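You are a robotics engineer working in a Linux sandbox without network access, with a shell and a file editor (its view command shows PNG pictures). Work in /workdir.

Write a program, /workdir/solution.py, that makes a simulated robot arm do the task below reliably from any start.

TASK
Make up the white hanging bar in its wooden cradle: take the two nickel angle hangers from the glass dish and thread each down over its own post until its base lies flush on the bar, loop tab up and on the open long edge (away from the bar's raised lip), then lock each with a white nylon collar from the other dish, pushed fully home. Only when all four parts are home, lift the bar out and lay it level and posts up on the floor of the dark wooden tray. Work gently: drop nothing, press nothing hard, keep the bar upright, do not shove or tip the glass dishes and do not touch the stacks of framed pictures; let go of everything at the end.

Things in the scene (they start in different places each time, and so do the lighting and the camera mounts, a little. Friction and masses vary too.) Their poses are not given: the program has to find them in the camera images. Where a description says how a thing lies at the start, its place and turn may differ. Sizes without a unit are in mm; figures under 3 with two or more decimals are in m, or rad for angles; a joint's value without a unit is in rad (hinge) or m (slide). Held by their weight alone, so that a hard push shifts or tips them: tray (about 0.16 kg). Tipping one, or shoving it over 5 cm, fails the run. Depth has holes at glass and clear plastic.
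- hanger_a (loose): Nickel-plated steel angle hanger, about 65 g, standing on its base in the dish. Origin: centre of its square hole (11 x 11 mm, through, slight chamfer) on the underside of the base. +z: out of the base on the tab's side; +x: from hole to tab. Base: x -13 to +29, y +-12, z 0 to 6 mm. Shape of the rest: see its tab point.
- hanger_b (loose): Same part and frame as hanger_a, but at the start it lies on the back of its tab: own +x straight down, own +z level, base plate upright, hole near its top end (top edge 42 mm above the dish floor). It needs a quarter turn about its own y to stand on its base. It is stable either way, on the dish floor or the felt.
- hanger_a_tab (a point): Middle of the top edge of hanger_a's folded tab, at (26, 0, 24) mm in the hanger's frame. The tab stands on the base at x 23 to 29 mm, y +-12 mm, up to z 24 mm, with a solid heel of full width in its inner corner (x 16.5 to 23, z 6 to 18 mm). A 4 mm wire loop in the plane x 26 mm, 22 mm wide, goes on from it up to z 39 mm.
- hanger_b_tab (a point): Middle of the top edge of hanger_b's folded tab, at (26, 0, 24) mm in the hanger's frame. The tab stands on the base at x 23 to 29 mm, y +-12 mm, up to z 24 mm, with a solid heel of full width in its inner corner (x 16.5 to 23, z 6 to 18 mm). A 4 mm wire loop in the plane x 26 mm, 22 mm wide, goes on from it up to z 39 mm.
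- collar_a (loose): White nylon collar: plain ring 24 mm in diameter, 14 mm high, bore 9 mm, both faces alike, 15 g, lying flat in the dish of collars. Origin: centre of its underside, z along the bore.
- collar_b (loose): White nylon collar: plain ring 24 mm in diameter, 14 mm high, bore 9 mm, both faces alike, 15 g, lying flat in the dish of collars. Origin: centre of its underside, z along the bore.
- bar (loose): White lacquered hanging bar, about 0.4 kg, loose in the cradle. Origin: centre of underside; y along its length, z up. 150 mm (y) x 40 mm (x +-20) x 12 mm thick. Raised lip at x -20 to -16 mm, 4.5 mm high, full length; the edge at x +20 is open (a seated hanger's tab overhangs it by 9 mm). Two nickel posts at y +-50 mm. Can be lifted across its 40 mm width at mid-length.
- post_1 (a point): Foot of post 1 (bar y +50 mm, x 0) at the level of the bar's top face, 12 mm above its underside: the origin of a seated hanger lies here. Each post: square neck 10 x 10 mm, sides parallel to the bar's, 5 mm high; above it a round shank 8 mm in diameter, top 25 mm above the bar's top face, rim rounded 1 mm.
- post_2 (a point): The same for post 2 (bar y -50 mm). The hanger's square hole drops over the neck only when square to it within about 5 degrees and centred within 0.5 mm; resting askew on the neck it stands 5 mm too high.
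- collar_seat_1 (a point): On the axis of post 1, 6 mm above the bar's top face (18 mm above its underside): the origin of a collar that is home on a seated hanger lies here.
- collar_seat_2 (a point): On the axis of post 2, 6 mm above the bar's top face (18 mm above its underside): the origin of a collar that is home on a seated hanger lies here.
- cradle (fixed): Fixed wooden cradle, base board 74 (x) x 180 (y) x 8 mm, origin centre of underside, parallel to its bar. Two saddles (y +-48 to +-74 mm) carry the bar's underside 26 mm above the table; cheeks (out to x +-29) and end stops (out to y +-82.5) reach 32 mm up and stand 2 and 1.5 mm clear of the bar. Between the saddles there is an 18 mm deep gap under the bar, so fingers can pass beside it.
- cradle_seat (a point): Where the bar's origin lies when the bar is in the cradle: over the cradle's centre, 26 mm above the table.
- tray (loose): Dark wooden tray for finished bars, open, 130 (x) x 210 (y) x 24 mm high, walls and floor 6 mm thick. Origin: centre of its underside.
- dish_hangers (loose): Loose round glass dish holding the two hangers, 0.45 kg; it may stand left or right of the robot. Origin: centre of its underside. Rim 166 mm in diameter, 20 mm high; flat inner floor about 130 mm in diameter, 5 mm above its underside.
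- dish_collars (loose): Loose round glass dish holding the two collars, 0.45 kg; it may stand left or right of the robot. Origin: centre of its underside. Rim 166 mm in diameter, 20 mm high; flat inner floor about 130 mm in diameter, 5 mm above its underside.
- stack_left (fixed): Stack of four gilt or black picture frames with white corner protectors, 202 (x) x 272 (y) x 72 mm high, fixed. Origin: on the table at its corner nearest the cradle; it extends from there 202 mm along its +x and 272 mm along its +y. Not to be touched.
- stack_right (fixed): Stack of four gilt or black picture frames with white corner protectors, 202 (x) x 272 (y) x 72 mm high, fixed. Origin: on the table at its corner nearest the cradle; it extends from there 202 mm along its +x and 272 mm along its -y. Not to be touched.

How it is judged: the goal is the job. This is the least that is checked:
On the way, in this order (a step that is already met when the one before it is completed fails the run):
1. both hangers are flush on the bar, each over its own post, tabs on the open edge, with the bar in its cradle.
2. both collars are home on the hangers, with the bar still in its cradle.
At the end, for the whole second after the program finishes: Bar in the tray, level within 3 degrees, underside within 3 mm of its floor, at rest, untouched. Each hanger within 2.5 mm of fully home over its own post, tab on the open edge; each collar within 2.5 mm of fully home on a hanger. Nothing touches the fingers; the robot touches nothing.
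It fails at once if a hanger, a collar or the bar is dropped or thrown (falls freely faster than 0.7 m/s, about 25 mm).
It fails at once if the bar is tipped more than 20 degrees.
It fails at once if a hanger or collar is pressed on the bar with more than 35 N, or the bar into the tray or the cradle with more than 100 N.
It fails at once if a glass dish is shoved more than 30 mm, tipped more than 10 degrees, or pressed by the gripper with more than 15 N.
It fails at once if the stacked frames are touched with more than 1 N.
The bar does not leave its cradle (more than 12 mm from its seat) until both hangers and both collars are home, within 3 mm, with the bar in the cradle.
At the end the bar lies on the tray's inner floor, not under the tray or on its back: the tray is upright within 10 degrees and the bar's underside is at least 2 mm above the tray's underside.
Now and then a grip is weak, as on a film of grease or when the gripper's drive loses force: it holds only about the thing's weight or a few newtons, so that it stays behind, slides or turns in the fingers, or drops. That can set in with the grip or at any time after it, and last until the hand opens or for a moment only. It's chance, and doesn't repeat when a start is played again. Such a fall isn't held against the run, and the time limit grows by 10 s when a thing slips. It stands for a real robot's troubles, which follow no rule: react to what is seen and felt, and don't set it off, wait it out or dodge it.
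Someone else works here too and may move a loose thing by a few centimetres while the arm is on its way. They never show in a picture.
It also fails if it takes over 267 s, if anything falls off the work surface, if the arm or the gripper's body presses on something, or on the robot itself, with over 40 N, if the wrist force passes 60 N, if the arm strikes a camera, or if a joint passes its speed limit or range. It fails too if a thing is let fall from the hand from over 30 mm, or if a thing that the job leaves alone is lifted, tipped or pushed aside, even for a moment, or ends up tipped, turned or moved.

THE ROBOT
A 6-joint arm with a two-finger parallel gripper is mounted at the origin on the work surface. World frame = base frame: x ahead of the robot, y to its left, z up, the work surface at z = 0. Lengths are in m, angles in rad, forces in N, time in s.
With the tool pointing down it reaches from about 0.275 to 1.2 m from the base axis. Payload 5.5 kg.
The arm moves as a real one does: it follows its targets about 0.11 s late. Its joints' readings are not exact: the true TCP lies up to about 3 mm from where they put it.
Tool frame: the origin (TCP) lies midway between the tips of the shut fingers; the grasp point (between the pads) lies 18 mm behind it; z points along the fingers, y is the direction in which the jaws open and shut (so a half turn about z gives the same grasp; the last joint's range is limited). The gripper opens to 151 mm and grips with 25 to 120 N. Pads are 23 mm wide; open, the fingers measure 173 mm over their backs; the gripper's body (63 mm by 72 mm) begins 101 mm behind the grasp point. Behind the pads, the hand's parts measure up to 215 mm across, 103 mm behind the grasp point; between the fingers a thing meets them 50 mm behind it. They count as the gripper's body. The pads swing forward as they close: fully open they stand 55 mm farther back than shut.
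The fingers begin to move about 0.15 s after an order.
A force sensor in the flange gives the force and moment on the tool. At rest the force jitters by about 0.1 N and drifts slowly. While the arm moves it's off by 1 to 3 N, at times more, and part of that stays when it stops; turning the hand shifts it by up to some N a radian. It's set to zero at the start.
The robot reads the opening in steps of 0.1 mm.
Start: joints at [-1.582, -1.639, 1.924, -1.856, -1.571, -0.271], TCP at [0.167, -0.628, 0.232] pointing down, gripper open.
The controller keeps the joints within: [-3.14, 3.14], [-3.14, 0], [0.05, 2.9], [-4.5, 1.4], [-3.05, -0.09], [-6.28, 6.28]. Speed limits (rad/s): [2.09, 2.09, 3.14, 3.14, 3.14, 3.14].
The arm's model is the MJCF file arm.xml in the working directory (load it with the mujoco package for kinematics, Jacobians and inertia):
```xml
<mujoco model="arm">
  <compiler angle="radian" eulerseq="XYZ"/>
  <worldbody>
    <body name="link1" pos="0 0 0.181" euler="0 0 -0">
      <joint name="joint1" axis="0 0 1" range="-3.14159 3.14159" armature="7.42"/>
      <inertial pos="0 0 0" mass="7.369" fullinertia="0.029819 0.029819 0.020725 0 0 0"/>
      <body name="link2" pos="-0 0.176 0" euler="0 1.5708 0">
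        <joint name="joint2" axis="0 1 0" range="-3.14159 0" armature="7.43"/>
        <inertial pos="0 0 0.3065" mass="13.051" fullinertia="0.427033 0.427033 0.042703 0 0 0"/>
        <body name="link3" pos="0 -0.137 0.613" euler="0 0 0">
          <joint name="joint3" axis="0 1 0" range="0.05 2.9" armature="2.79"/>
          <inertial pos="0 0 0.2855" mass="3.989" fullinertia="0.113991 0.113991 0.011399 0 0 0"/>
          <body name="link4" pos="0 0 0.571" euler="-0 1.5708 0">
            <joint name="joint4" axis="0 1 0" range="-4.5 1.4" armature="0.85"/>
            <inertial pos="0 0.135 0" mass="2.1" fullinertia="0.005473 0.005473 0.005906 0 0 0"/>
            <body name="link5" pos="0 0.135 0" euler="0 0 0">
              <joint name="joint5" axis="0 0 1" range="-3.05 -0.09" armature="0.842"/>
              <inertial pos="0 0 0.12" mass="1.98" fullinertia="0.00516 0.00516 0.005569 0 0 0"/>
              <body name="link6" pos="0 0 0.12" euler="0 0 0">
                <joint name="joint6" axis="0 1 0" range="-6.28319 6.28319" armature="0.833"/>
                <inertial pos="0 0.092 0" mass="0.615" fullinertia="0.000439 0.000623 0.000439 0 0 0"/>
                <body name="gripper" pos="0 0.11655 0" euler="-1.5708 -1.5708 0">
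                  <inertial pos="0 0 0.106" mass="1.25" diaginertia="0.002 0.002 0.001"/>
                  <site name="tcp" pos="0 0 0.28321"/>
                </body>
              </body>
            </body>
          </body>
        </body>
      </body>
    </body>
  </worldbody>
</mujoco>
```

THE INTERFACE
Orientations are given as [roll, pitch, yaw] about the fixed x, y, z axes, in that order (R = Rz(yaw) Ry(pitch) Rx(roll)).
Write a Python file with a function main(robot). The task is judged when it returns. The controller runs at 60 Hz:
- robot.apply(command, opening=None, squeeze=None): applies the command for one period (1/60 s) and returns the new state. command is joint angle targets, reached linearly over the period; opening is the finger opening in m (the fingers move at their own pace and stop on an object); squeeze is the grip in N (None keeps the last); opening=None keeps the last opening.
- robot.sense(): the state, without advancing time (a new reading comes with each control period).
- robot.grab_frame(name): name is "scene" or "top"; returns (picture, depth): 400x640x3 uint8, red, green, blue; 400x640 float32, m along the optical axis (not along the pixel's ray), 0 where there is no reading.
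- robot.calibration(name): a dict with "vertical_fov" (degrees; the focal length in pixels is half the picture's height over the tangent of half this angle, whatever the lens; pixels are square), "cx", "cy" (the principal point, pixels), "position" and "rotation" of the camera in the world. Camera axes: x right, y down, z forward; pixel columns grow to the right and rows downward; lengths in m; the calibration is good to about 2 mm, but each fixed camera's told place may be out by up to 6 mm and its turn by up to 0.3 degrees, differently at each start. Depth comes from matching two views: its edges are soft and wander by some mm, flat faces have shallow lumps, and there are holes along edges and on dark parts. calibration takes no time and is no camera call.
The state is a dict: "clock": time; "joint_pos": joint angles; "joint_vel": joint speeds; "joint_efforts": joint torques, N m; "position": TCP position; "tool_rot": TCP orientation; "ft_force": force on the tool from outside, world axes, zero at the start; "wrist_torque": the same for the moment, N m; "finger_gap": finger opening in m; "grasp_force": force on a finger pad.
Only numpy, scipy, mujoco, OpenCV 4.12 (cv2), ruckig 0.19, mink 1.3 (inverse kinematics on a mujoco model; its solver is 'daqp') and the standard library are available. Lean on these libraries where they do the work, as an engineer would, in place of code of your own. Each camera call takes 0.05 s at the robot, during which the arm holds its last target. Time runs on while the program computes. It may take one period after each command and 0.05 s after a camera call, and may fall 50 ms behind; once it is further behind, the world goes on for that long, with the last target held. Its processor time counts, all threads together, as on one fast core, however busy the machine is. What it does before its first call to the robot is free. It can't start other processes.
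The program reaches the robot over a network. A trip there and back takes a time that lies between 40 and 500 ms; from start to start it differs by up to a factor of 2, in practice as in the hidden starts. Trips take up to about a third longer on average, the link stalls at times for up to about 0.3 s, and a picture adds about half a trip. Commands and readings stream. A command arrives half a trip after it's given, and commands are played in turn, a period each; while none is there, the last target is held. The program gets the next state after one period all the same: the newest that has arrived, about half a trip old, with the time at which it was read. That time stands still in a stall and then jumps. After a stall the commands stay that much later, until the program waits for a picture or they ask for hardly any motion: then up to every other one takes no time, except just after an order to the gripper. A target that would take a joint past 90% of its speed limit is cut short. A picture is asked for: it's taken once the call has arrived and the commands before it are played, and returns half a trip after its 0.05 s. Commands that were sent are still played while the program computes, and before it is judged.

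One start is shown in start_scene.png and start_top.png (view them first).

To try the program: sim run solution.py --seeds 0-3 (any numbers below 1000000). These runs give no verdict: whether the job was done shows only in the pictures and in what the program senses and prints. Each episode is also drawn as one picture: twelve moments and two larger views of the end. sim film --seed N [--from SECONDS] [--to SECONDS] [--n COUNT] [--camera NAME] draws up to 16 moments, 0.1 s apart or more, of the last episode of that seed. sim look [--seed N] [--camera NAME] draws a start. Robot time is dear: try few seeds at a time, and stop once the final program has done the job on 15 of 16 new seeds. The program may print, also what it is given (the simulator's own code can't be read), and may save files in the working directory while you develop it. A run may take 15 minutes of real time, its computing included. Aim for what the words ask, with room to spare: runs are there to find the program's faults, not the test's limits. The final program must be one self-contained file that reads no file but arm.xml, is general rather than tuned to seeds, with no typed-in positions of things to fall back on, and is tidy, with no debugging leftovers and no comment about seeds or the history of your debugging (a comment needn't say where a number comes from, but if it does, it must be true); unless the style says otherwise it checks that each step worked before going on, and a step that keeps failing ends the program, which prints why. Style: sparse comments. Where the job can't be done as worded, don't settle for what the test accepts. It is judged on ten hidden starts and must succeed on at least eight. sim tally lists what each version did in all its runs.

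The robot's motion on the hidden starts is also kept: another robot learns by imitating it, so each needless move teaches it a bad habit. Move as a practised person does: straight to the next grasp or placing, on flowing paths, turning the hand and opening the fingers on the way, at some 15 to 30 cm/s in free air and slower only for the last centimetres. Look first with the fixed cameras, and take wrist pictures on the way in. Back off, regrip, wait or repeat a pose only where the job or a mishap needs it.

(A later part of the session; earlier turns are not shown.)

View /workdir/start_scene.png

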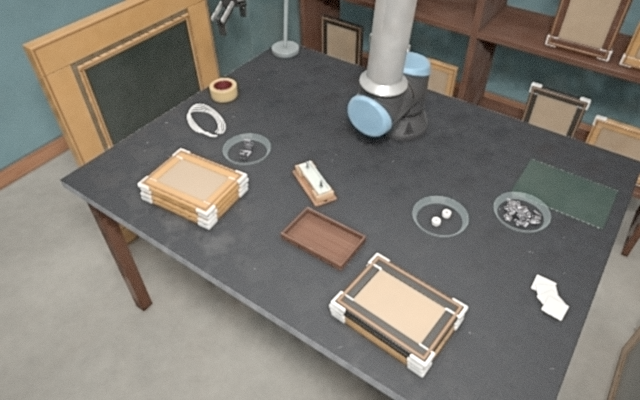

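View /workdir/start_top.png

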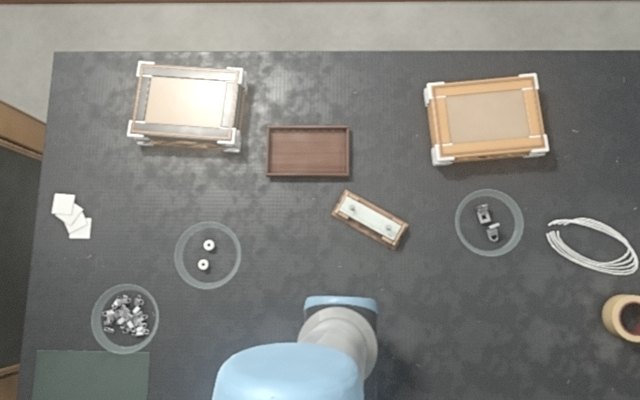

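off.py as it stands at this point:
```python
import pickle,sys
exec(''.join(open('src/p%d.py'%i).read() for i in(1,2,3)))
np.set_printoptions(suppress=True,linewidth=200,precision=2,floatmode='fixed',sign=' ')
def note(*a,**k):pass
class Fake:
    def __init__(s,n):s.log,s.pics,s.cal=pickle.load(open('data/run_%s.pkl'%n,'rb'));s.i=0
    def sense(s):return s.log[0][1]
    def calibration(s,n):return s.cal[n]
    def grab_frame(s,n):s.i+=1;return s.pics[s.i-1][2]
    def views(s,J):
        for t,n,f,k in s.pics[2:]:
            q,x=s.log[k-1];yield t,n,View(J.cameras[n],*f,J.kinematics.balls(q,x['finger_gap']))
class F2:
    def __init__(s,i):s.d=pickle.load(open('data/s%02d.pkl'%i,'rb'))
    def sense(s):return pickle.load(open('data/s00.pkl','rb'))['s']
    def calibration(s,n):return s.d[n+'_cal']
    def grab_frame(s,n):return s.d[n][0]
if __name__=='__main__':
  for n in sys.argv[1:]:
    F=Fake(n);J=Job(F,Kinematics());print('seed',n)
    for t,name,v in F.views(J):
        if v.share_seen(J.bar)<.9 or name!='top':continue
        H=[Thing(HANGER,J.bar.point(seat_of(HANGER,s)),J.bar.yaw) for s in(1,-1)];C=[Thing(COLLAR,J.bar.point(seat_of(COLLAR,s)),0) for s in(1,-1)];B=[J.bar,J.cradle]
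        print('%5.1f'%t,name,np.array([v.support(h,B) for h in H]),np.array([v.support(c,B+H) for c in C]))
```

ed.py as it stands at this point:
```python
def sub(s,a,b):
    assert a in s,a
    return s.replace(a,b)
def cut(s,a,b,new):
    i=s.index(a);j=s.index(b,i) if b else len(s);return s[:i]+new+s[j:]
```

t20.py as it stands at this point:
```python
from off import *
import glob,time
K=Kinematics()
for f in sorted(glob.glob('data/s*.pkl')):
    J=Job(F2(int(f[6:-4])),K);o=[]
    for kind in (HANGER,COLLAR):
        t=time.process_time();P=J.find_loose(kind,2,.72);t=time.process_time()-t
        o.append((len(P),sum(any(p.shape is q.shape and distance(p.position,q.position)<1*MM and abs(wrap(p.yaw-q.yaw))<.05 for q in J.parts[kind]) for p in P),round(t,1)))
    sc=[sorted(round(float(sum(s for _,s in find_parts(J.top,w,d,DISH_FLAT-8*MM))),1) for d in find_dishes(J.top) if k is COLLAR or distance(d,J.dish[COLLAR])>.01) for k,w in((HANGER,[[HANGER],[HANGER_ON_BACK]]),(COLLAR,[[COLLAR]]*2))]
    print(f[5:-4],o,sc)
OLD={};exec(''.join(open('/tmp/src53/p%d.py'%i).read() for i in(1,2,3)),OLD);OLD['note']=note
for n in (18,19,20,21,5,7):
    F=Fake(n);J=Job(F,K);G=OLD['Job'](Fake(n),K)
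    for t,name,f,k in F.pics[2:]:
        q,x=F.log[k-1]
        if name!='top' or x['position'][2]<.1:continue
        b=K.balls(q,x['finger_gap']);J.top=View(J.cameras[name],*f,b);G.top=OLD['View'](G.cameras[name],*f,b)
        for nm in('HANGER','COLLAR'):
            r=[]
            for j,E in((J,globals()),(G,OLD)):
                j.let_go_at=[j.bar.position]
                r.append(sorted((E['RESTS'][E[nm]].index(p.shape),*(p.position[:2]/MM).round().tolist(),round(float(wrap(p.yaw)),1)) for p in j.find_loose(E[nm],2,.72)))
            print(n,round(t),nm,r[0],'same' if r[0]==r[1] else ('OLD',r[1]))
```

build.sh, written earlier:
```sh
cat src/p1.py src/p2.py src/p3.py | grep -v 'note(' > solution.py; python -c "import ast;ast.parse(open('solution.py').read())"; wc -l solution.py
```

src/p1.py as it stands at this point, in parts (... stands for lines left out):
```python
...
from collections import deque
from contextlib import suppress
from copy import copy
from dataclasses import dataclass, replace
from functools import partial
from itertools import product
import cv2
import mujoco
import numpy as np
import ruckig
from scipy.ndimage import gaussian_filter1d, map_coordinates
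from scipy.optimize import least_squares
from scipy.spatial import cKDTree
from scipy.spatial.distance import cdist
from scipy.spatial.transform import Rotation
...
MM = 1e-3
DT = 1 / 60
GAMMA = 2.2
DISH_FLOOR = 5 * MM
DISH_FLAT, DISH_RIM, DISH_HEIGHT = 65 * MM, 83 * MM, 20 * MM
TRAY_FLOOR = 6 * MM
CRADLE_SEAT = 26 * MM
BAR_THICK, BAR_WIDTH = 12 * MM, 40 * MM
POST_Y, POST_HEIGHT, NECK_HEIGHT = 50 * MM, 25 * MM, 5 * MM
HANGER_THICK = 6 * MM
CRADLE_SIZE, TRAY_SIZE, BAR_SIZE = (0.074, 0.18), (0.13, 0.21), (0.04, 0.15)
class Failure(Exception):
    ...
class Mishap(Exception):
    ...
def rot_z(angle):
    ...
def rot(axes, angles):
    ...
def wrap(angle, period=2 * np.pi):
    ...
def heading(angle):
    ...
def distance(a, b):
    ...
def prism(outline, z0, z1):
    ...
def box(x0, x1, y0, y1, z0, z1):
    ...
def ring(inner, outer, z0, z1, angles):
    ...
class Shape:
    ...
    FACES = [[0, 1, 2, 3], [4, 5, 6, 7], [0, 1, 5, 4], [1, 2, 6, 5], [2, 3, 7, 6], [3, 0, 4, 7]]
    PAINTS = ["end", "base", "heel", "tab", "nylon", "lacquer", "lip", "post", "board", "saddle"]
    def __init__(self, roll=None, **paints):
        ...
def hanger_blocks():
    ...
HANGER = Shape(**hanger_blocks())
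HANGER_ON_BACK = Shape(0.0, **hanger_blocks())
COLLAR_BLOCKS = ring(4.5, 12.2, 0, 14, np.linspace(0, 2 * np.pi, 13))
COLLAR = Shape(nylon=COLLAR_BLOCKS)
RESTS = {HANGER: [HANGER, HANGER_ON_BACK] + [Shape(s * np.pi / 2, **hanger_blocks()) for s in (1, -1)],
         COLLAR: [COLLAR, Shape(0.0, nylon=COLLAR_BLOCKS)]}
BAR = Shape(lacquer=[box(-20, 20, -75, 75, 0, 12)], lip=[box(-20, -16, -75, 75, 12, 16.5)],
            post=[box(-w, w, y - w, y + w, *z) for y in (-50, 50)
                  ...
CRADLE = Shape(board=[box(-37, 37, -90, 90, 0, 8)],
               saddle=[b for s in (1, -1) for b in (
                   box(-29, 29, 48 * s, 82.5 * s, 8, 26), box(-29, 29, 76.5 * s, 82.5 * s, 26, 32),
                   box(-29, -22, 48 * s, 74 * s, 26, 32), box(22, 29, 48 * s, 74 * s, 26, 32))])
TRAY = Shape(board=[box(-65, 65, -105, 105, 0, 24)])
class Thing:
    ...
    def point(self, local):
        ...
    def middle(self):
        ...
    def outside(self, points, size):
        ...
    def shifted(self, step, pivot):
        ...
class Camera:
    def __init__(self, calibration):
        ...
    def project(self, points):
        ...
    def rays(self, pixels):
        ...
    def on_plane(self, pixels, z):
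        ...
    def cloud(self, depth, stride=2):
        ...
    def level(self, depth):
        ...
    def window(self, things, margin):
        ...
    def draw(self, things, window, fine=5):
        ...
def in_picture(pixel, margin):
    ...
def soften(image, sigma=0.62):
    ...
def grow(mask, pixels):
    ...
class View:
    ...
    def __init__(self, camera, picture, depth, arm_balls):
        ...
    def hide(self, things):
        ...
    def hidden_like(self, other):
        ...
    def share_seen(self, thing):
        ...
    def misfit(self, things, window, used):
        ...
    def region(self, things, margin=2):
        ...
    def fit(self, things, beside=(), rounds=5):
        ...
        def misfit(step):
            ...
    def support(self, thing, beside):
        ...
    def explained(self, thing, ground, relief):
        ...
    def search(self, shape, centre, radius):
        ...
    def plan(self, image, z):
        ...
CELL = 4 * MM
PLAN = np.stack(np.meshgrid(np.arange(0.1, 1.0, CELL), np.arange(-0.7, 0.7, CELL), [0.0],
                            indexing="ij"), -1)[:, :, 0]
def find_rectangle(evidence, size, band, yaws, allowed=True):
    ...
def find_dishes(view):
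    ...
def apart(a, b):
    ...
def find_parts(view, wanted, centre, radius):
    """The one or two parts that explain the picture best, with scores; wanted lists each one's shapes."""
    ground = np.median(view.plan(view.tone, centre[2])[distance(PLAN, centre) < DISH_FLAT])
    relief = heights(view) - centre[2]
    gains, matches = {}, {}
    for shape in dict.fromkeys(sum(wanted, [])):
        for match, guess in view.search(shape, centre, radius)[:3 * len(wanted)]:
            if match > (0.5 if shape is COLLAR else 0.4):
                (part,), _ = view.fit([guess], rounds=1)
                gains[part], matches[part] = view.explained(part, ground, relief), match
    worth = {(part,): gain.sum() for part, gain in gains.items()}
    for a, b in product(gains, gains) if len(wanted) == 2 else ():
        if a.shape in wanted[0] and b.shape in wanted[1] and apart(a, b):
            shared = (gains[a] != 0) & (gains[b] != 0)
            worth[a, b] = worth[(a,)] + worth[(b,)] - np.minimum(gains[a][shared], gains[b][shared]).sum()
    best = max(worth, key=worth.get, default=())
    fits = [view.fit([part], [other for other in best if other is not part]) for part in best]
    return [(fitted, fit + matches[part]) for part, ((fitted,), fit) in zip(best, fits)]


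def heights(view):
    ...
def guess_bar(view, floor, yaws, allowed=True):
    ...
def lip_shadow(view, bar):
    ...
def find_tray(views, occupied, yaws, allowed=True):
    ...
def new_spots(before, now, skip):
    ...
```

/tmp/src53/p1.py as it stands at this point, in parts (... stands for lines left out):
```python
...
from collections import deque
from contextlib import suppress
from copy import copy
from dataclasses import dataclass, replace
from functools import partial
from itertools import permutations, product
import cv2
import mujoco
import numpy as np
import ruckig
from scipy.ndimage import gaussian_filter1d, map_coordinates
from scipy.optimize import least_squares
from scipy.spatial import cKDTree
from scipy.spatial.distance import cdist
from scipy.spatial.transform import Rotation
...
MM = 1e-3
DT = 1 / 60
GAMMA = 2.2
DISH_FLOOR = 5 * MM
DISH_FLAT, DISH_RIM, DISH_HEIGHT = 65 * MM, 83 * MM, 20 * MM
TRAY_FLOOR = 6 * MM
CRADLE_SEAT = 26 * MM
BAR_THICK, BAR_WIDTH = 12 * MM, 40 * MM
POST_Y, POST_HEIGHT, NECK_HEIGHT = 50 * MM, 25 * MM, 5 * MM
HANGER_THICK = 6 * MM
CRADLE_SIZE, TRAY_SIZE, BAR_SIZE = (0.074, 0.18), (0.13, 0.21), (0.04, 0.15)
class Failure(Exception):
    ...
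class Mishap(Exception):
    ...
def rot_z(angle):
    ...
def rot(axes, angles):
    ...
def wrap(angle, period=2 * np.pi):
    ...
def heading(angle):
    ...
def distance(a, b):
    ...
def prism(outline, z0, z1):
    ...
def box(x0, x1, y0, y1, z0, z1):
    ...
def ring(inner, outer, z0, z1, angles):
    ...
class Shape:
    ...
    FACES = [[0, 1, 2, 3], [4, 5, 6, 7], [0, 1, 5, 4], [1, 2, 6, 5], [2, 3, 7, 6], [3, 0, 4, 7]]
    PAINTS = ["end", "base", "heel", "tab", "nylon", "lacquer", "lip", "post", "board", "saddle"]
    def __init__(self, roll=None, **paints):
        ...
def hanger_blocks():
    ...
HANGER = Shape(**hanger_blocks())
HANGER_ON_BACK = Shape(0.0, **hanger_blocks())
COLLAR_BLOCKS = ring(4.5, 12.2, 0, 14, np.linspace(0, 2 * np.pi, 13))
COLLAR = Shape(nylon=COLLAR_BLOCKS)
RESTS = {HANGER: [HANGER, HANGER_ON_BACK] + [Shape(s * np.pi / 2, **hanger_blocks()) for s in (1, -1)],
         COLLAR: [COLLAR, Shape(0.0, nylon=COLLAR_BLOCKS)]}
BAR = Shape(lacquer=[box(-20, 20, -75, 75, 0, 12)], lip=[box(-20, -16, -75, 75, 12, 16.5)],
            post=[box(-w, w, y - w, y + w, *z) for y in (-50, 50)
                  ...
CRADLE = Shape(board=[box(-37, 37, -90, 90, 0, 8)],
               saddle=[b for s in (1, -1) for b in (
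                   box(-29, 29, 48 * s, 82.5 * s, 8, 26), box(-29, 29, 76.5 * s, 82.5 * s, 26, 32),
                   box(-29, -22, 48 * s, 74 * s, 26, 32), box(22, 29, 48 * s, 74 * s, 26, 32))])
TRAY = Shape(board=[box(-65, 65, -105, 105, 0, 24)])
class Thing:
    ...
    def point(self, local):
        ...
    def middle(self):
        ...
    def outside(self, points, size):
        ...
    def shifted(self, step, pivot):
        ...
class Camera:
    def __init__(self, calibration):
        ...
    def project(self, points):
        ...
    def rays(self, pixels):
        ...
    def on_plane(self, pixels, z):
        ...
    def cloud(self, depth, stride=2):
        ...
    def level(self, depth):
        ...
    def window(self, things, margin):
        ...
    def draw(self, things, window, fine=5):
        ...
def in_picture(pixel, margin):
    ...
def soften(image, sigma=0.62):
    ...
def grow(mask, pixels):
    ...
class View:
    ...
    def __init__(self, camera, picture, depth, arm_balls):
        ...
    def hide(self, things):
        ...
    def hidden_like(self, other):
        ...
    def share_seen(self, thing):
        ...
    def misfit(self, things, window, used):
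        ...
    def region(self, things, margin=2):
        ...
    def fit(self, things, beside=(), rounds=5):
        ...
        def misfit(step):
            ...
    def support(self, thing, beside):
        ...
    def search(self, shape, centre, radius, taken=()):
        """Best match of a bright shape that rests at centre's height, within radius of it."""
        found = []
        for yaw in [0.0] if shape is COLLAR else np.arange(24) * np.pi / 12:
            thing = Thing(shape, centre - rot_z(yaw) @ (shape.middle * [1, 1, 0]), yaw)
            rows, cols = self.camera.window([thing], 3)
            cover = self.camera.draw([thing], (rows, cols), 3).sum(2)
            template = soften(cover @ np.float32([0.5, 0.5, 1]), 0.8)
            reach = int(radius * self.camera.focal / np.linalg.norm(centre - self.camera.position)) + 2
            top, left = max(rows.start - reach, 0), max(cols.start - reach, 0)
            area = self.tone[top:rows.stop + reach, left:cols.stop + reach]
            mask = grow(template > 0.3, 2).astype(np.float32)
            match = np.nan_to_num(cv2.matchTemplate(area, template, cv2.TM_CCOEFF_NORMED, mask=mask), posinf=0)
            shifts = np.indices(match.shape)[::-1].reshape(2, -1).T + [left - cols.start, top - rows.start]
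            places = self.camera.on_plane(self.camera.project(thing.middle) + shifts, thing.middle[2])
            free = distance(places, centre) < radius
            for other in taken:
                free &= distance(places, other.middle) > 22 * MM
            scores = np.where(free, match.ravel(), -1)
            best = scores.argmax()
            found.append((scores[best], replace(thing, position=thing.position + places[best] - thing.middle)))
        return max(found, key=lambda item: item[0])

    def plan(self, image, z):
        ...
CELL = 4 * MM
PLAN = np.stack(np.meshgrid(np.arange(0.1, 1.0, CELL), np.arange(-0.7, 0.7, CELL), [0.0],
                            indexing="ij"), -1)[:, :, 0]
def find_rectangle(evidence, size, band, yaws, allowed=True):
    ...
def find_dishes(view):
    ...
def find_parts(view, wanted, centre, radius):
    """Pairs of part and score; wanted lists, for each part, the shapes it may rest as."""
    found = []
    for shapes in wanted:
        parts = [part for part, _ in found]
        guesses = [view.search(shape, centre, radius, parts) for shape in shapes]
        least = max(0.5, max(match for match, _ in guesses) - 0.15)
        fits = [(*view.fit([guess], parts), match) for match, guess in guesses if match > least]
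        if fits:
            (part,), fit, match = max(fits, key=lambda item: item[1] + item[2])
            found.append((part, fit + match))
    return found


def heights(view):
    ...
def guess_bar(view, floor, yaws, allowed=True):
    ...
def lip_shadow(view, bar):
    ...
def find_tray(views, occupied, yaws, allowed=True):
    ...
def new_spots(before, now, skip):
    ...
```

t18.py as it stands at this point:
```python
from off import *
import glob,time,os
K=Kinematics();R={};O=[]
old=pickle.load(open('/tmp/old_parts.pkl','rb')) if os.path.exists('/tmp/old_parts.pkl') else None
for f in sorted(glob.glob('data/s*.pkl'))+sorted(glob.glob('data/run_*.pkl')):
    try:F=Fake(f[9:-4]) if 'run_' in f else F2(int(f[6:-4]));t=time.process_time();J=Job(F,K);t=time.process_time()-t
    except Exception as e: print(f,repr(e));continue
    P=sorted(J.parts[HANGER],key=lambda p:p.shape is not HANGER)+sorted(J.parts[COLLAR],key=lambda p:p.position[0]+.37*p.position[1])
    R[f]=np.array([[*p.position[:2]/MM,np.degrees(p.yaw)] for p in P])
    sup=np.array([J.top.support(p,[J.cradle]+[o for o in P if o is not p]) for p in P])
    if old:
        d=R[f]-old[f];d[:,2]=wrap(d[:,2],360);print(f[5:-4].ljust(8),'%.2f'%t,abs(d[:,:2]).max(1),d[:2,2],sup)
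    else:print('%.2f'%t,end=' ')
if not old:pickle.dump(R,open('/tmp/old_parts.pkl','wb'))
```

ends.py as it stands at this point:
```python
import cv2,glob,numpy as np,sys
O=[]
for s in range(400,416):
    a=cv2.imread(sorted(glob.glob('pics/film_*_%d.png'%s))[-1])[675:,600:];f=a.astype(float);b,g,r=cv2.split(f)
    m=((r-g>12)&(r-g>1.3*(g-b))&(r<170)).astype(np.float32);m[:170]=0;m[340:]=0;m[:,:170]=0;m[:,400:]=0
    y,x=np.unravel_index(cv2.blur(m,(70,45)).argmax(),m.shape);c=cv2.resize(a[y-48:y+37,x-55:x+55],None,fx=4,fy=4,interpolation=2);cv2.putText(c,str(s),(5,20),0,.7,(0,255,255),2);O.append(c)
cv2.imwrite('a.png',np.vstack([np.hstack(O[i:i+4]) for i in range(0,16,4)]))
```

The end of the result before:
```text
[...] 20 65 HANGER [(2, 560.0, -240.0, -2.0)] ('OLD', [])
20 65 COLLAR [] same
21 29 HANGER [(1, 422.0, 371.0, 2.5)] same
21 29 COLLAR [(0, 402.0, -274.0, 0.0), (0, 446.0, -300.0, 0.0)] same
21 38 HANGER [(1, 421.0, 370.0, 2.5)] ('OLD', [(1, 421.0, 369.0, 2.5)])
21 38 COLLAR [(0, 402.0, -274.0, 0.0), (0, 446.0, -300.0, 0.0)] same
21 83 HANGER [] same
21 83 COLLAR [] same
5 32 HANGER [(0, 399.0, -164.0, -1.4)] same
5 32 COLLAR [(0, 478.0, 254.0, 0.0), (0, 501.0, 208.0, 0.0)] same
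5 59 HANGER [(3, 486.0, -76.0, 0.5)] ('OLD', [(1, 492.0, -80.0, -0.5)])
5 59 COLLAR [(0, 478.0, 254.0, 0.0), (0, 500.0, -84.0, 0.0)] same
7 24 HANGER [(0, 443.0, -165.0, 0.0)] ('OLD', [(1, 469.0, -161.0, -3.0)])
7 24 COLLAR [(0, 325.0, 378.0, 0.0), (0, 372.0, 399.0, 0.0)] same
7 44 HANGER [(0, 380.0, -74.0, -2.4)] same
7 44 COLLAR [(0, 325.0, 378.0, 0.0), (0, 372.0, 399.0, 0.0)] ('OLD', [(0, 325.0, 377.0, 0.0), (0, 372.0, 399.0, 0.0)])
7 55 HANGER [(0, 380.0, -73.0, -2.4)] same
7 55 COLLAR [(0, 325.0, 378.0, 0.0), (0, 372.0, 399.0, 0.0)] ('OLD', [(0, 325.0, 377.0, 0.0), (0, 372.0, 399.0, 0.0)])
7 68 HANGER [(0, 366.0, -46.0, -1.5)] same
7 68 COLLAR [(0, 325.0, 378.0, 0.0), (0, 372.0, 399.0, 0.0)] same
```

```bash
cd /workdir && cat > t21.py <<'E'
from off import *
K=Kinematics();O=[]
def show(J,v):
    c=J.dish[HANGER];ground=np.median(v.plan(v.tone,c[2])[distance(PLAN,c)<DISH_FLAT]);R=[]
    for i,sh in enumerate(RESTS[HANGER]):
        for m,g in v.search(sh,c,DISH_FLAT-3*MM)[:6]:
            (p,),f=v.fit([g],rounds=1)
            R.append((round(v.explained(p,ground,heights(v)-c[2]).sum()/1000),i,'%.2f'%m,(p.position[:2]/MM).round(1).tolist(),'%.2f fit %.2f'%(p.yaw,f)))
    for r in sorted(R)[::-1][:8]:print('  ',*r)
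    P=[p for p,_ in find_parts(v,[RESTS[HANGER]]*2,c,DISH_FLAT-3*MM)]
    print([(RESTS[HANGER].index(p.shape),p.position/MM,round(p.yaw,2)) for p in P+J.parts[HANGER]])
    cc=v.camera.project(c);r=36;S=400
    x0,y0=int(cc[0])-r,int(cc[1])-r
    a=v.colour[y0:y0+2*r,x0:x0+2*r,::-1].astype(np.uint8);k=S/(2*r);a=cv2.resize(a,(S,S),interpolation=2);b=a.copy()
    for t in P:
        for f in v.camera.project(t.point(t.shape.faces)):cv2.polylines(b,[((f-[x0,y0]+.5)*k).astype(np.int32)],True,(0,0,255),1)
    O.append(np.vstack([a,b]))
for n in (7,31,202):
    J=Job(F2(n),K);show(J,J.top)
F=Fake(7);J=Job(F,K)
for t,n,v in F.views(J):
    if n=='top' and round(t)==24:show(J,v)
cv2.imwrite('a.png',np.hstack(O))
E
python t21.py
```

View /workdir/a.png

```text
   866 0 0.82 [497.8, -154.2] 5.93 fit 0.85
   625 0 0.63 [442.5, -165.5] 0.04 fit 0.80
   605 1 0.66 [469.0, -162.9] 3.23 fit 0.81
   421 1 0.59 [522.6, -162.5] 2.86 fit 0.57
   348 0 0.56 [513.5, -161.9] 2.70 fit 0.64
   343 3 0.53 [504.0, -167.9] 1.26 fit 0.55
   237 2 0.61 [452.5, -150.5] 4.73 fit 0.49
   220 3 0.60 [472.2, -170.7] 3.23 fit 0.53
[(0, array([ 497.88, -154.60,    5.00]), np.float64(5.92)), (0, array([ 442.47, -165.49,    5.00]), np.float64(0.05)), (0, array([ 497.89, -154.56,    5.00]), np.float64(5.92)), (1, array([ 468.90, -161.10,    5.00]), np.float64(3.29))]
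   1487 0 0.88 [362.0, -267.8] 1.34 fit 0.92
   1252 0 0.71 [351.3, -322.9] 1.13 fit 0.82
   1192 1 0.78 [356.6, -298.2] 4.50 fit 0.83
   671 1 0.71 [365.5, -242.5] 4.54 fit 0.66
   581 3 0.63 [372.0, -266.1] 2.92 fit 0.66
   521 2 0.62 [337.8, -318.5] 6.00 fit 0.57
   518 3 0.63 [364.4, -303.0] 4.42 fit 0.57
   517 2 0.66 [350.4, -261.6] 6.01 fit 0.71
[(0, array([ 362.06, -267.89,    5.00]), np.float64(1.35)), (0, array([ 352.20, -321.86,    5.00]), np.float64(1.23)), (0, array([ 362.06, -267.89,    5.00]), np.float64(1.35)), (1, array([ 356.97, -296.95,    5.00]), np.float64(4.52))]
   1077 0 0.76 [327.9, 373.6] 2.41 fit 0.77
   372 0 0.65 [381.0, 349.7] 2.42 fit 0.67
   355 3 0.55 [328.0, 385.3] 3.94 fit 0.55
   352 1 0.68 [358.8, 365.1] 5.76 fit 0.69
   259 3 0.54 [308.5, 404.6] 5.99 fit 0.38
   178 2 0.52 [312.6, 368.1] 0.79 fit 0.46
   133 0 0.61 [327.2, 370.9] 0.82 fit 0.76
   98 2 0.53 [325.6, 377.0] 1.52 fit 0.38
[(0, array([ 327.95,  373.25,    5.00]), np.float64(2.43)), (0, array([ 381.73,  349.59,    5.00]), np.float64(2.48)), (0, array([ 327.95,  373.25,    5.00]), np.float64(2.43)), (1, array([ 357.10,  360.85,    5.00]), np.float64(5.87))]
   446 0 0.62 [442.5, -165.1] 0.02 fit 0.78
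   414 1 0.65 [469.3, -163.0] 3.22 fit 0.80
   130 2 0.64 [453.5, -153.6] 4.74 fit 0.55
   98 1 0.53 [454.7, -161.9] 6.11 fit 0.59
   88 3 0.59 [472.6, -170.7] 3.22 fit 0.56
   86 0 0.47 [465.2, -178.5] 1.81 fit 0.49
   74 3 0.50 [406.9, -194.3] 0.26 fit 0.54
   44 1 0.55 [458.6, -153.9] 4.95 fit 0.47
[(0, array([ 442.51, -165.27,    5.00]), np.float64(0.03)), (3, array([ 406.93, -194.36,    5.00]), np.float64(0.27)), (0, array([ 497.75, -154.63,    5.00]), np.float64(5.92)), (1, array([ 468.71, -160.87,    5.00]), np.float64(3.3))]
```

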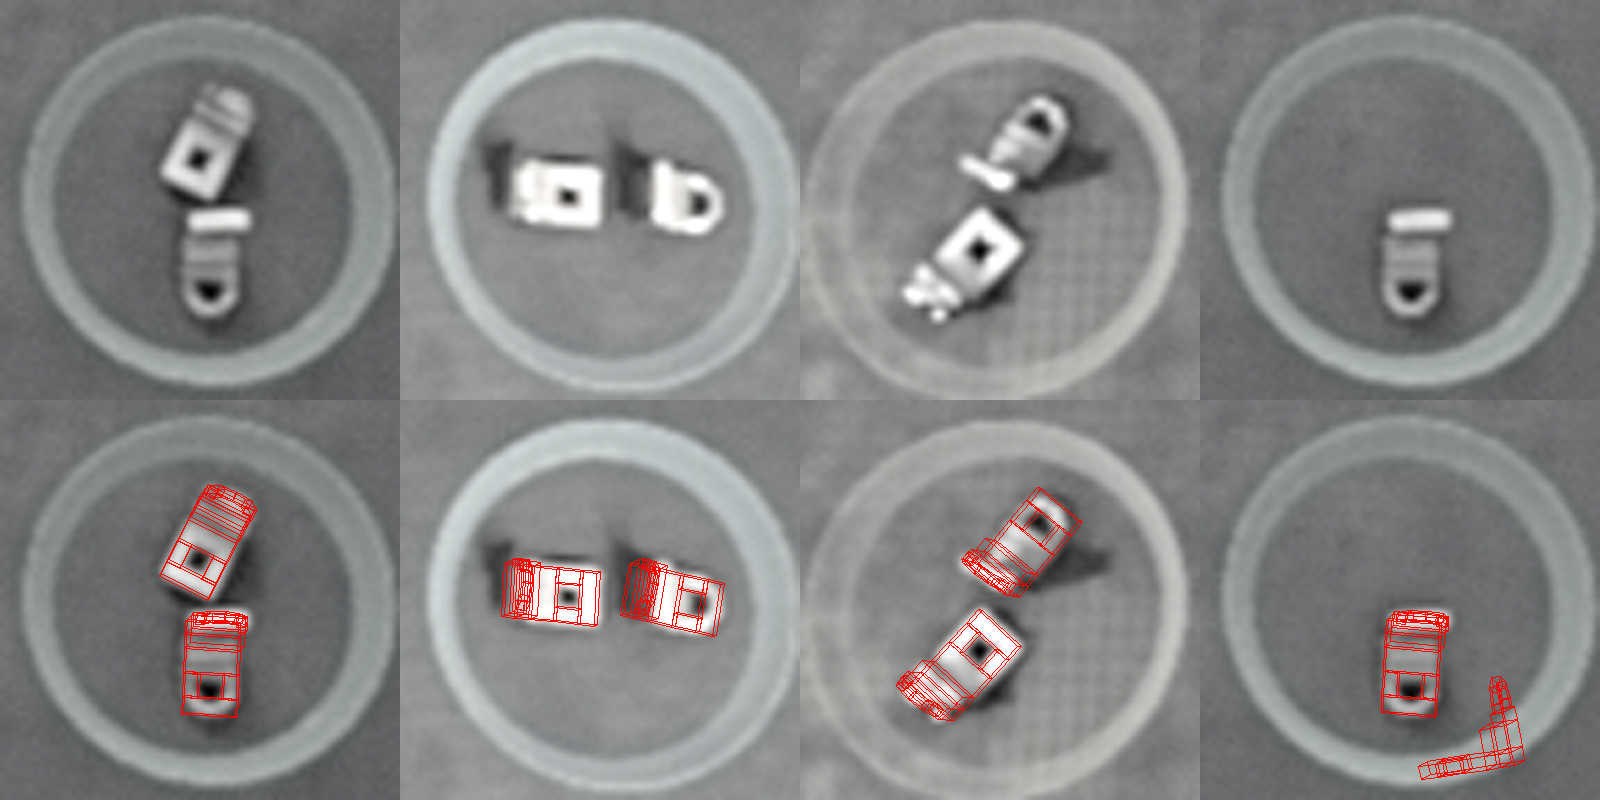

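```bash
cd /workdir && python - <<'E'
from ed import *
s=open('src/p1.py').read()
s=sub(s,"""    fits = [view.fit([part], [other for other in best if other is not part]) for part in best]
    return [(fitted, fit + matches[part]) for part, ((fitted,), fit) in zip(best, fits)]
""","""    found = []
    for part, shapes in zip(best, wanted):  # look-alike rests at one place are told apart by a close fit
        rivals = [r for r in gains if r.shape in shapes and r.shape is not part.shape
                  and distance(r.middle, part.middle) < 12 * MM and worth[(r,)] > 0.6 * worth[(part,)]]
        fits = [(*view.fit([r], [p for p in best if p is not part], rounds=6), matches[r]) for r in [part] + rivals]
        (fitted,), fit, match = max(fits, key=lambda item: item[1] + item[2])
        found.append((fitted, fit + match))
    return found
""")
open('src/p1.py','w').write(s)
E
python t20.py | grep -v "COLLAR\|same\|(2, 2, 0..), (2, 2"; python t18.py | awk '{m=0; for(i=3;i<=NF;i++){v=$i; gsub(/[\[\]]/,"",v); if(v+0>1||v+0<-1)m=1}; if(m)print}'
python - <<'E'
from off import *
import glob
K=Kinematics();R=[]
for f in sorted(glob.glob('data/s*.pkl'))+['data/run_%d.pkl'%i for i in(16,17,18,19,20,21,301,306,308)]:
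    J=Job(Fake(f[9:-4]) if 'run_' in f else F2(int(f[6:-4])),K);v=J.top
    A,B=sorted(J.parts[HANGER],key=lambda p:p.shape is not HANGER);o=[]
    for sh in(HANGER_ON_BACK,HANGER):
        c=[(m,g,i) for i,(m,g) in enumerate(v.search(sh,J.dish[HANGER],62*MM)) if distance(g.middle,B.middle)<12*MM and abs(wrap(g.yaw-B.yaw-np.pi*(sh is HANGER)))<.7]
        if not c:o.append([0,0,0]);continue
        m,g,i=c[0];o.append([m,v.fit([g],[A],rounds=7)[1],i])
    R.append((round(sum(o[0][:2])-sum(o[1][:2]),2),f[5:-4],np.subtract(*o)[:2],o[0][2]))
for r in sorted(R,key=lambda r:r[0])[:10]:print(*r)
print('rank',max(r[3] for r in R),'min fit margin',sorted(round(r[2][1],3) for r in R)[:5])
E
```

```text
s106 [(2, 2, 0.7), (1, 1, 0.3)] [[0.9, 3.4], [2.3, 2.3, 3.5]]
18 13 HANGER [(0, 480.0, -167.0, -0.3), (1, 410.0, -293.0, 2.1)] ('OLD', [(0, 480.0, -167.0, -0.2), (1, 410.0, -293.0, 2.1)])
19 79 HANGER [(1, 449.0, 215.0, 0.4)] ('OLD', [(1, 449.0, 216.0, 0.4)])
19 94 HANGER [] ('OLD', [(1, 451.0, 134.0, 0.9)])
19 108 HANGER [(1, 450.0, 133.0, 0.9), (2, 549.0, 50.0, 2.4)] ('OLD', [(1, 450.0, 133.0, 0.9)])
20 65 HANGER [(2, 559.0, -240.0, -2.0)] ('OLD', [])
21 38 HANGER [(1, 421.0, 370.0, 2.5)] ('OLD', [(1, 421.0, 369.0, 2.5)])
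5 59 HANGER [(1, 492.0, -86.0, 0.4)] ('OLD', [(1, 492.0, -80.0, -0.5)])
s410     1.47 [  0.92  33.14   0.01   0.01] [-165.54    2.41] [ 0.83  0.84  0.98  0.97]
run_410  1.32 [  0.90  32.38   0.01   0.01] [-165.56    3.90] [ 0.83  0.84  0.98  0.97]
0.05 run_17 [ 0.04  0.01] 0
0.06 s31 [ 0.06 -0.01] 0
0.07 s07 [ 0.02  0.05] 0
0.09 s06 [ 0.04  0.05] 0
0.1 s11 [ 0.03  0.07] 0
0.11 s100 [ 0.06  0.05] 0
0.11 s202 [ 0.03  0.09] 0
0.13 run_18 [ 0.07  0.06] 0
0.14 s00 [ 0.05  0.09] 0
0.14 s03 [ 0.09  0.05] 0
rank 3 min fit margin [np.float64(-0.007), np.float64(0.006), np.float64(0.046), np.float64(0.049), np.float64(0.05)]
```

```bash
cd /workdir && bash build.sh && python -m pyflakes solution.py 2>&1 | head; awk 'length>120' solution.py | wc -l; grep -n -i "seed\|note(\|pickle\|permutations" solution.py; sim run solution.py --seeds 410 | sed 's/(forces smoothed.*limit)//'; sim run solution.py --seeds 500-507 2>&1 | sed 's/(forces smoothed.*limit)//' | grep -v drawn
```

```text
1459 solution.py
0
seed 410: ran (59.83 s, 1.38 s of it while the program computed)
  peaks : {'wrist_N': 15.03, 'joint_speed': 0.63}
  printed:
    The bar is made up and lies in the tray.
seed 410 drawn, picture: /workdir/pics/film_132_410.png
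1 run
seed 500: ran (69.7 s, 1.94 s of it while the program computed)
  peaks : {'wrist_N': 14.21, 'joint_speed': 0.63}; upsets: ['tray was moved 22 mm at 7.1 s']
  printed:
    second collar: it slipped in the fingers
    The bar is made up and lies in the tray.
seed 501: ran (74.6 s, 2.13 s of it while the program computed)
  peaks : {'wrist_N': 17.95, 'joint_speed': 0.63}
  printed:
    second hanger: it slipped in the fingers
    The bar is made up and lies in the tray.
seed 502: ran (56.7 s, 1.32 s of it while the program computed)
  peaks : {'wrist_N': 16.31, 'joint_speed': 0.63}; upsets: ['tray was moved 20 mm at 7.0 s']
  printed:
    The bar is made up and lies in the tray.
seed 503: ran (59.62 s, 1.62 s of it while the program computed)
  peaks : {'wrist_N': 15.29, 'joint_speed': 0.63}
  printed:
    The bar is made up and lies in the tray.
seed 504: ran (58.85 s, 1.27 s of it while the program computed)
  peaks : {'wrist_N': 15.11, 'joint_speed': 0.63}
  printed:
    The bar is made up and lies in the tray.
seed 505: ran (89.69 s, 3.25 s of it while the program computed)
  peaks : {'wrist_N': 16.84, 'joint_speed': 0.63}
  printed:
    first hanger: it slipped in the fingers
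    second hanger: it slipped in the fingers
    The bar is made up and lies in the tray.
seed 506: ran (65.88 s, 1.66 s of it while the program computed)
  peaks : {'wrist_N': 15.78, 'joint_speed': 0.63}; upsets: ['tray was moved 34 mm at 4.3 s']
  printed:
    The bar is made up and lies in the tray.
seed 507: ran (65.9 s, 1.79 s of it while the program computed)
  peaks : {'wrist_N': 16.31, 'joint_speed': 0.62}
  printed:
    The bar is made up and lies in the tray.
8 run
```

```bash
cd /workdir && sim run solution.py --seeds 508-515 2>&1 | sed 's/(forces smoothed.*limit)//' | grep -v drawn; sed -i 's/range(400,416)/range(500,516)/' ends.py; python ends.py; sim tally | tail -4
```

View /workdir/a.png

```text
seed 508: ran (63.68 s, 1.57 s of it while the program computed)
  peaks : {'wrist_N': 17.7, 'joint_speed': 0.63}; upsets: ['tray was moved 34 mm at 6.8 s']
  printed:
    The bar is made up and lies in the tray.
seed 509: ran (65.53 s, 1.52 s of it while the program computed)
  peaks : {'wrist_N': 15.42, 'joint_speed': 0.63}
  printed:
    The bar is made up and lies in the tray.
seed 510: ran (68.03 s, 1.94 s of it while the program computed)
  peaks : {'wrist_N': 16.28, 'joint_speed': 0.63}
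  printed:
    second hanger: it slipped in the fingers
    The bar is made up and lies in the tray.
seed 511: ran (61.2 s, 1.55 s of it while the program computed)
  peaks : {'wrist_N': 16.81, 'joint_speed': 0.63}
  printed:
    The bar is made up and lies in the tray.
seed 512: ran (98.91 s, 3.02 s of it while the program computed)
  peaks : {'wrist_N': 16.17, 'joint_speed': 0.63}
  printed:
    first hanger: it slipped in the fingers
    second hanger: it slipped in the fingers
    second hanger: it slipped in the fingers
    The bar is made up and lies in the tray.
seed 513: ran (58.53 s, 1.32 s of it while the program computed)
  peaks : {'wrist_N': 17.99, 'joint_speed': 0.63}; upsets: ['tray was moved 31 mm at 7.3 s']
  printed:
    The bar is made up and lies in the tray.
seed 514: ran (61.14 s, 1.41 s of it while the program computed)
  peaks : {'wrist_N': 17.68, 'joint_speed': 0.63}
  printed:
    The bar is made up and lies in the tray.
seed 515: ran (76.96 s, 2.17 s of it while the program computed)
  peaks : {'wrist_N': 14.72, 'joint_speed': 0.63}
  printed:
    second hanger: it slipped in the fingers
    The bar is made up and lies in the tray.
8 run
version 52, dev.py: 1 runs, on seeds 308; peak wrist force 13 N, highest fall 0 mm, largest shift of a thing to be left alone 0 mm
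version 53, solution.py: 16 runs, on seeds 400-415; peak wrist force 63 N, highest fall 1 mm, largest shift of a thing to be left alone 0 mm
version 54, dev.py: 1 runs, on seeds 410; peak wrist force 16 N, highest fall 0 mm, largest shift of a thing to be left alone 0 mm
version 55, solution.py as it stands: 17 runs, on seeds 410,500-515; peak wrist force 18 N, highest fall 0 mm, largest shift of a thing to be left alone 0 mm
```

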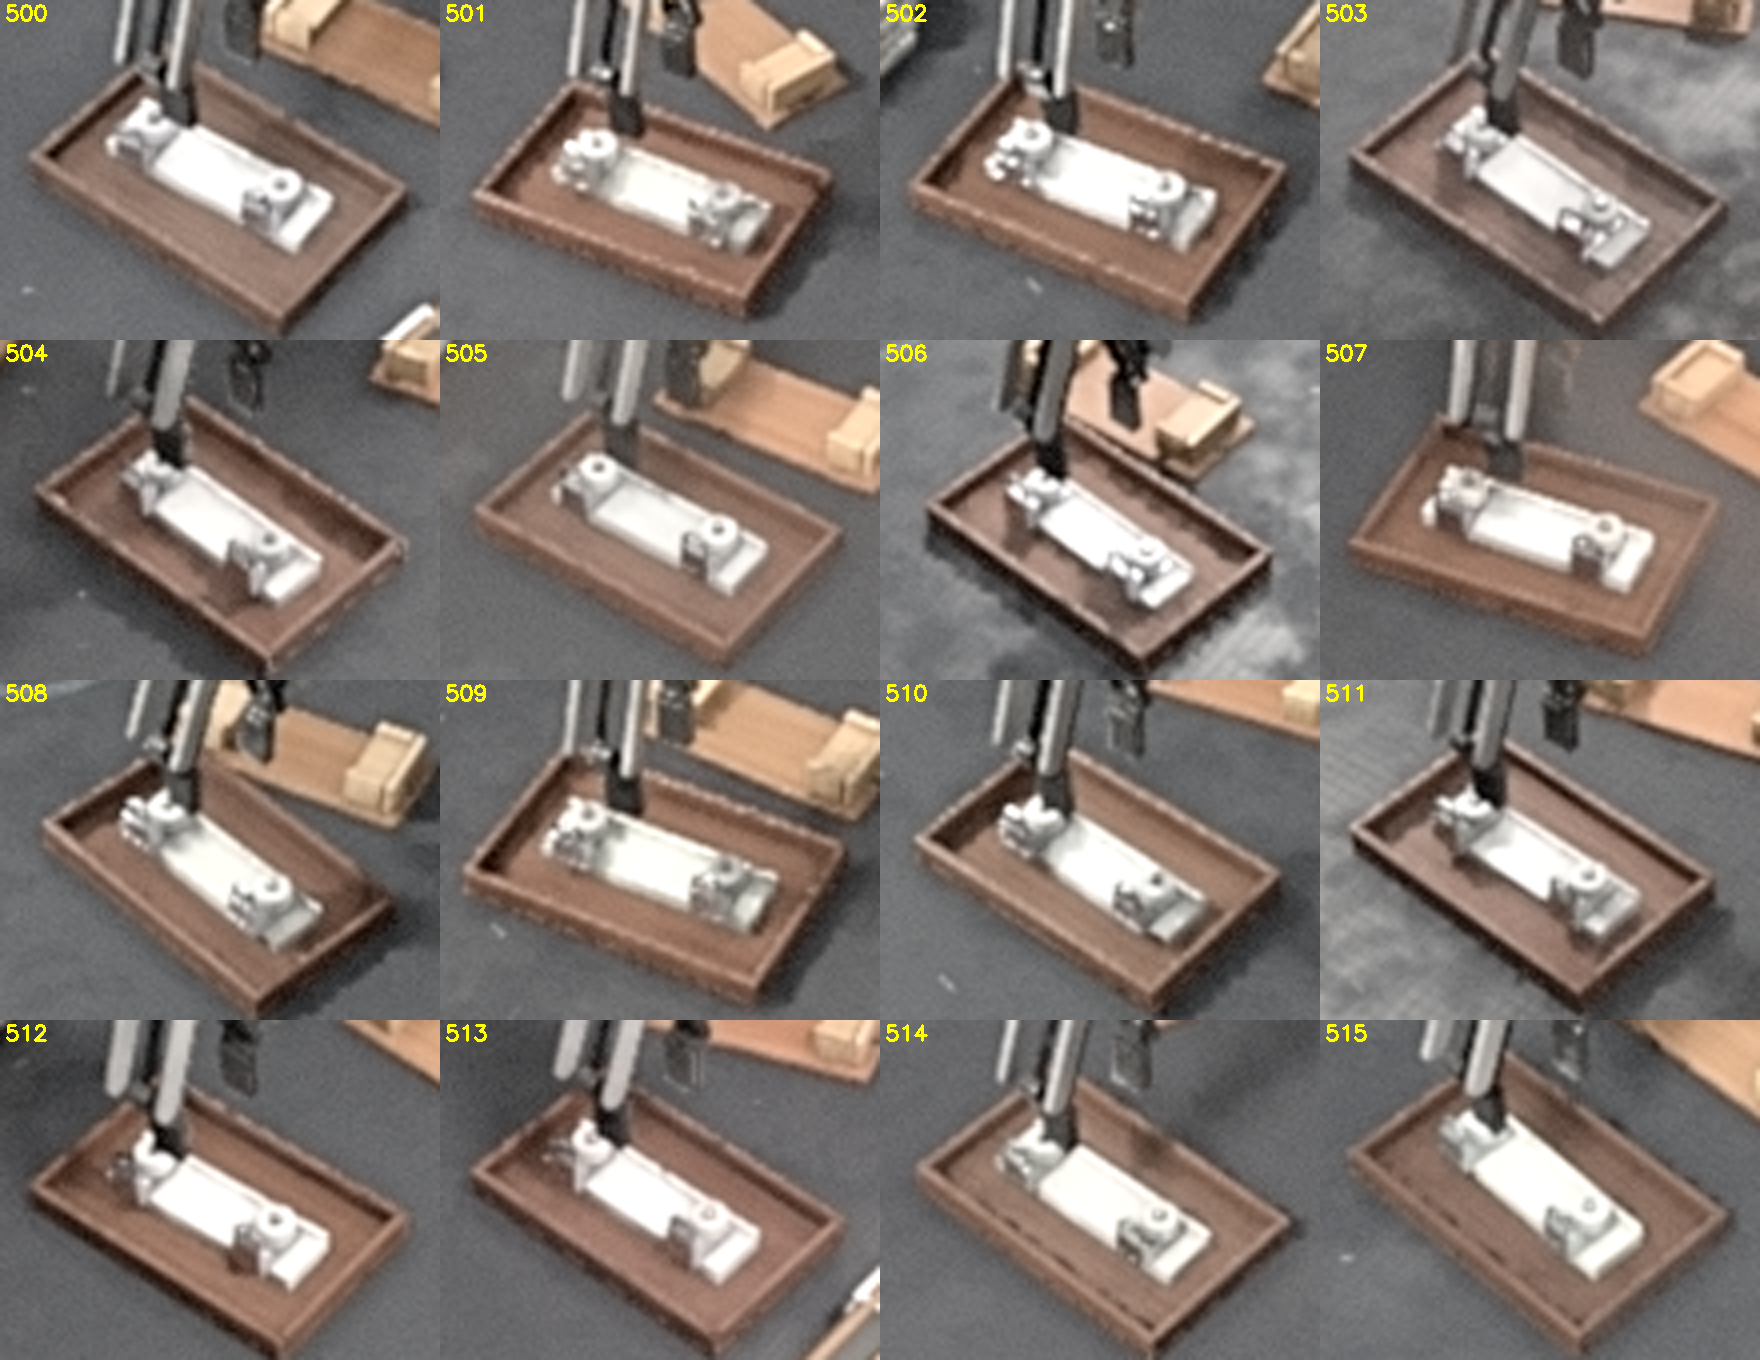

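```bash
cd /workdir && python -c "
import cv2
a=cv2.imread('pics/film_132_410.png')[675:,600:]
cv2.imwrite('b.png',cv2.resize(a[230:330,195:325],None,fx=6,fy=6,interpolation=2))"; grep -n "open(\|from_xml" solution.py
```

View /workdir/b.png

```text
602:        self.model = mujoco.MjModel.from_xml_path("arm.xml")
```

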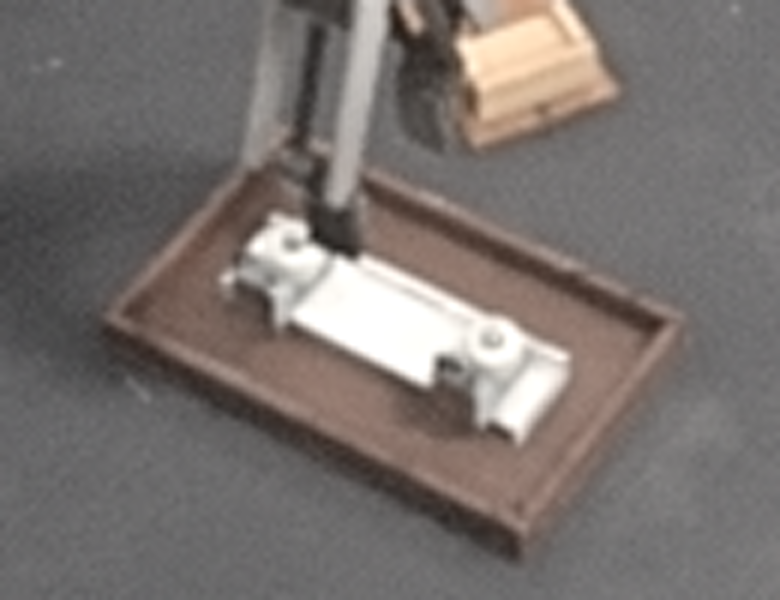

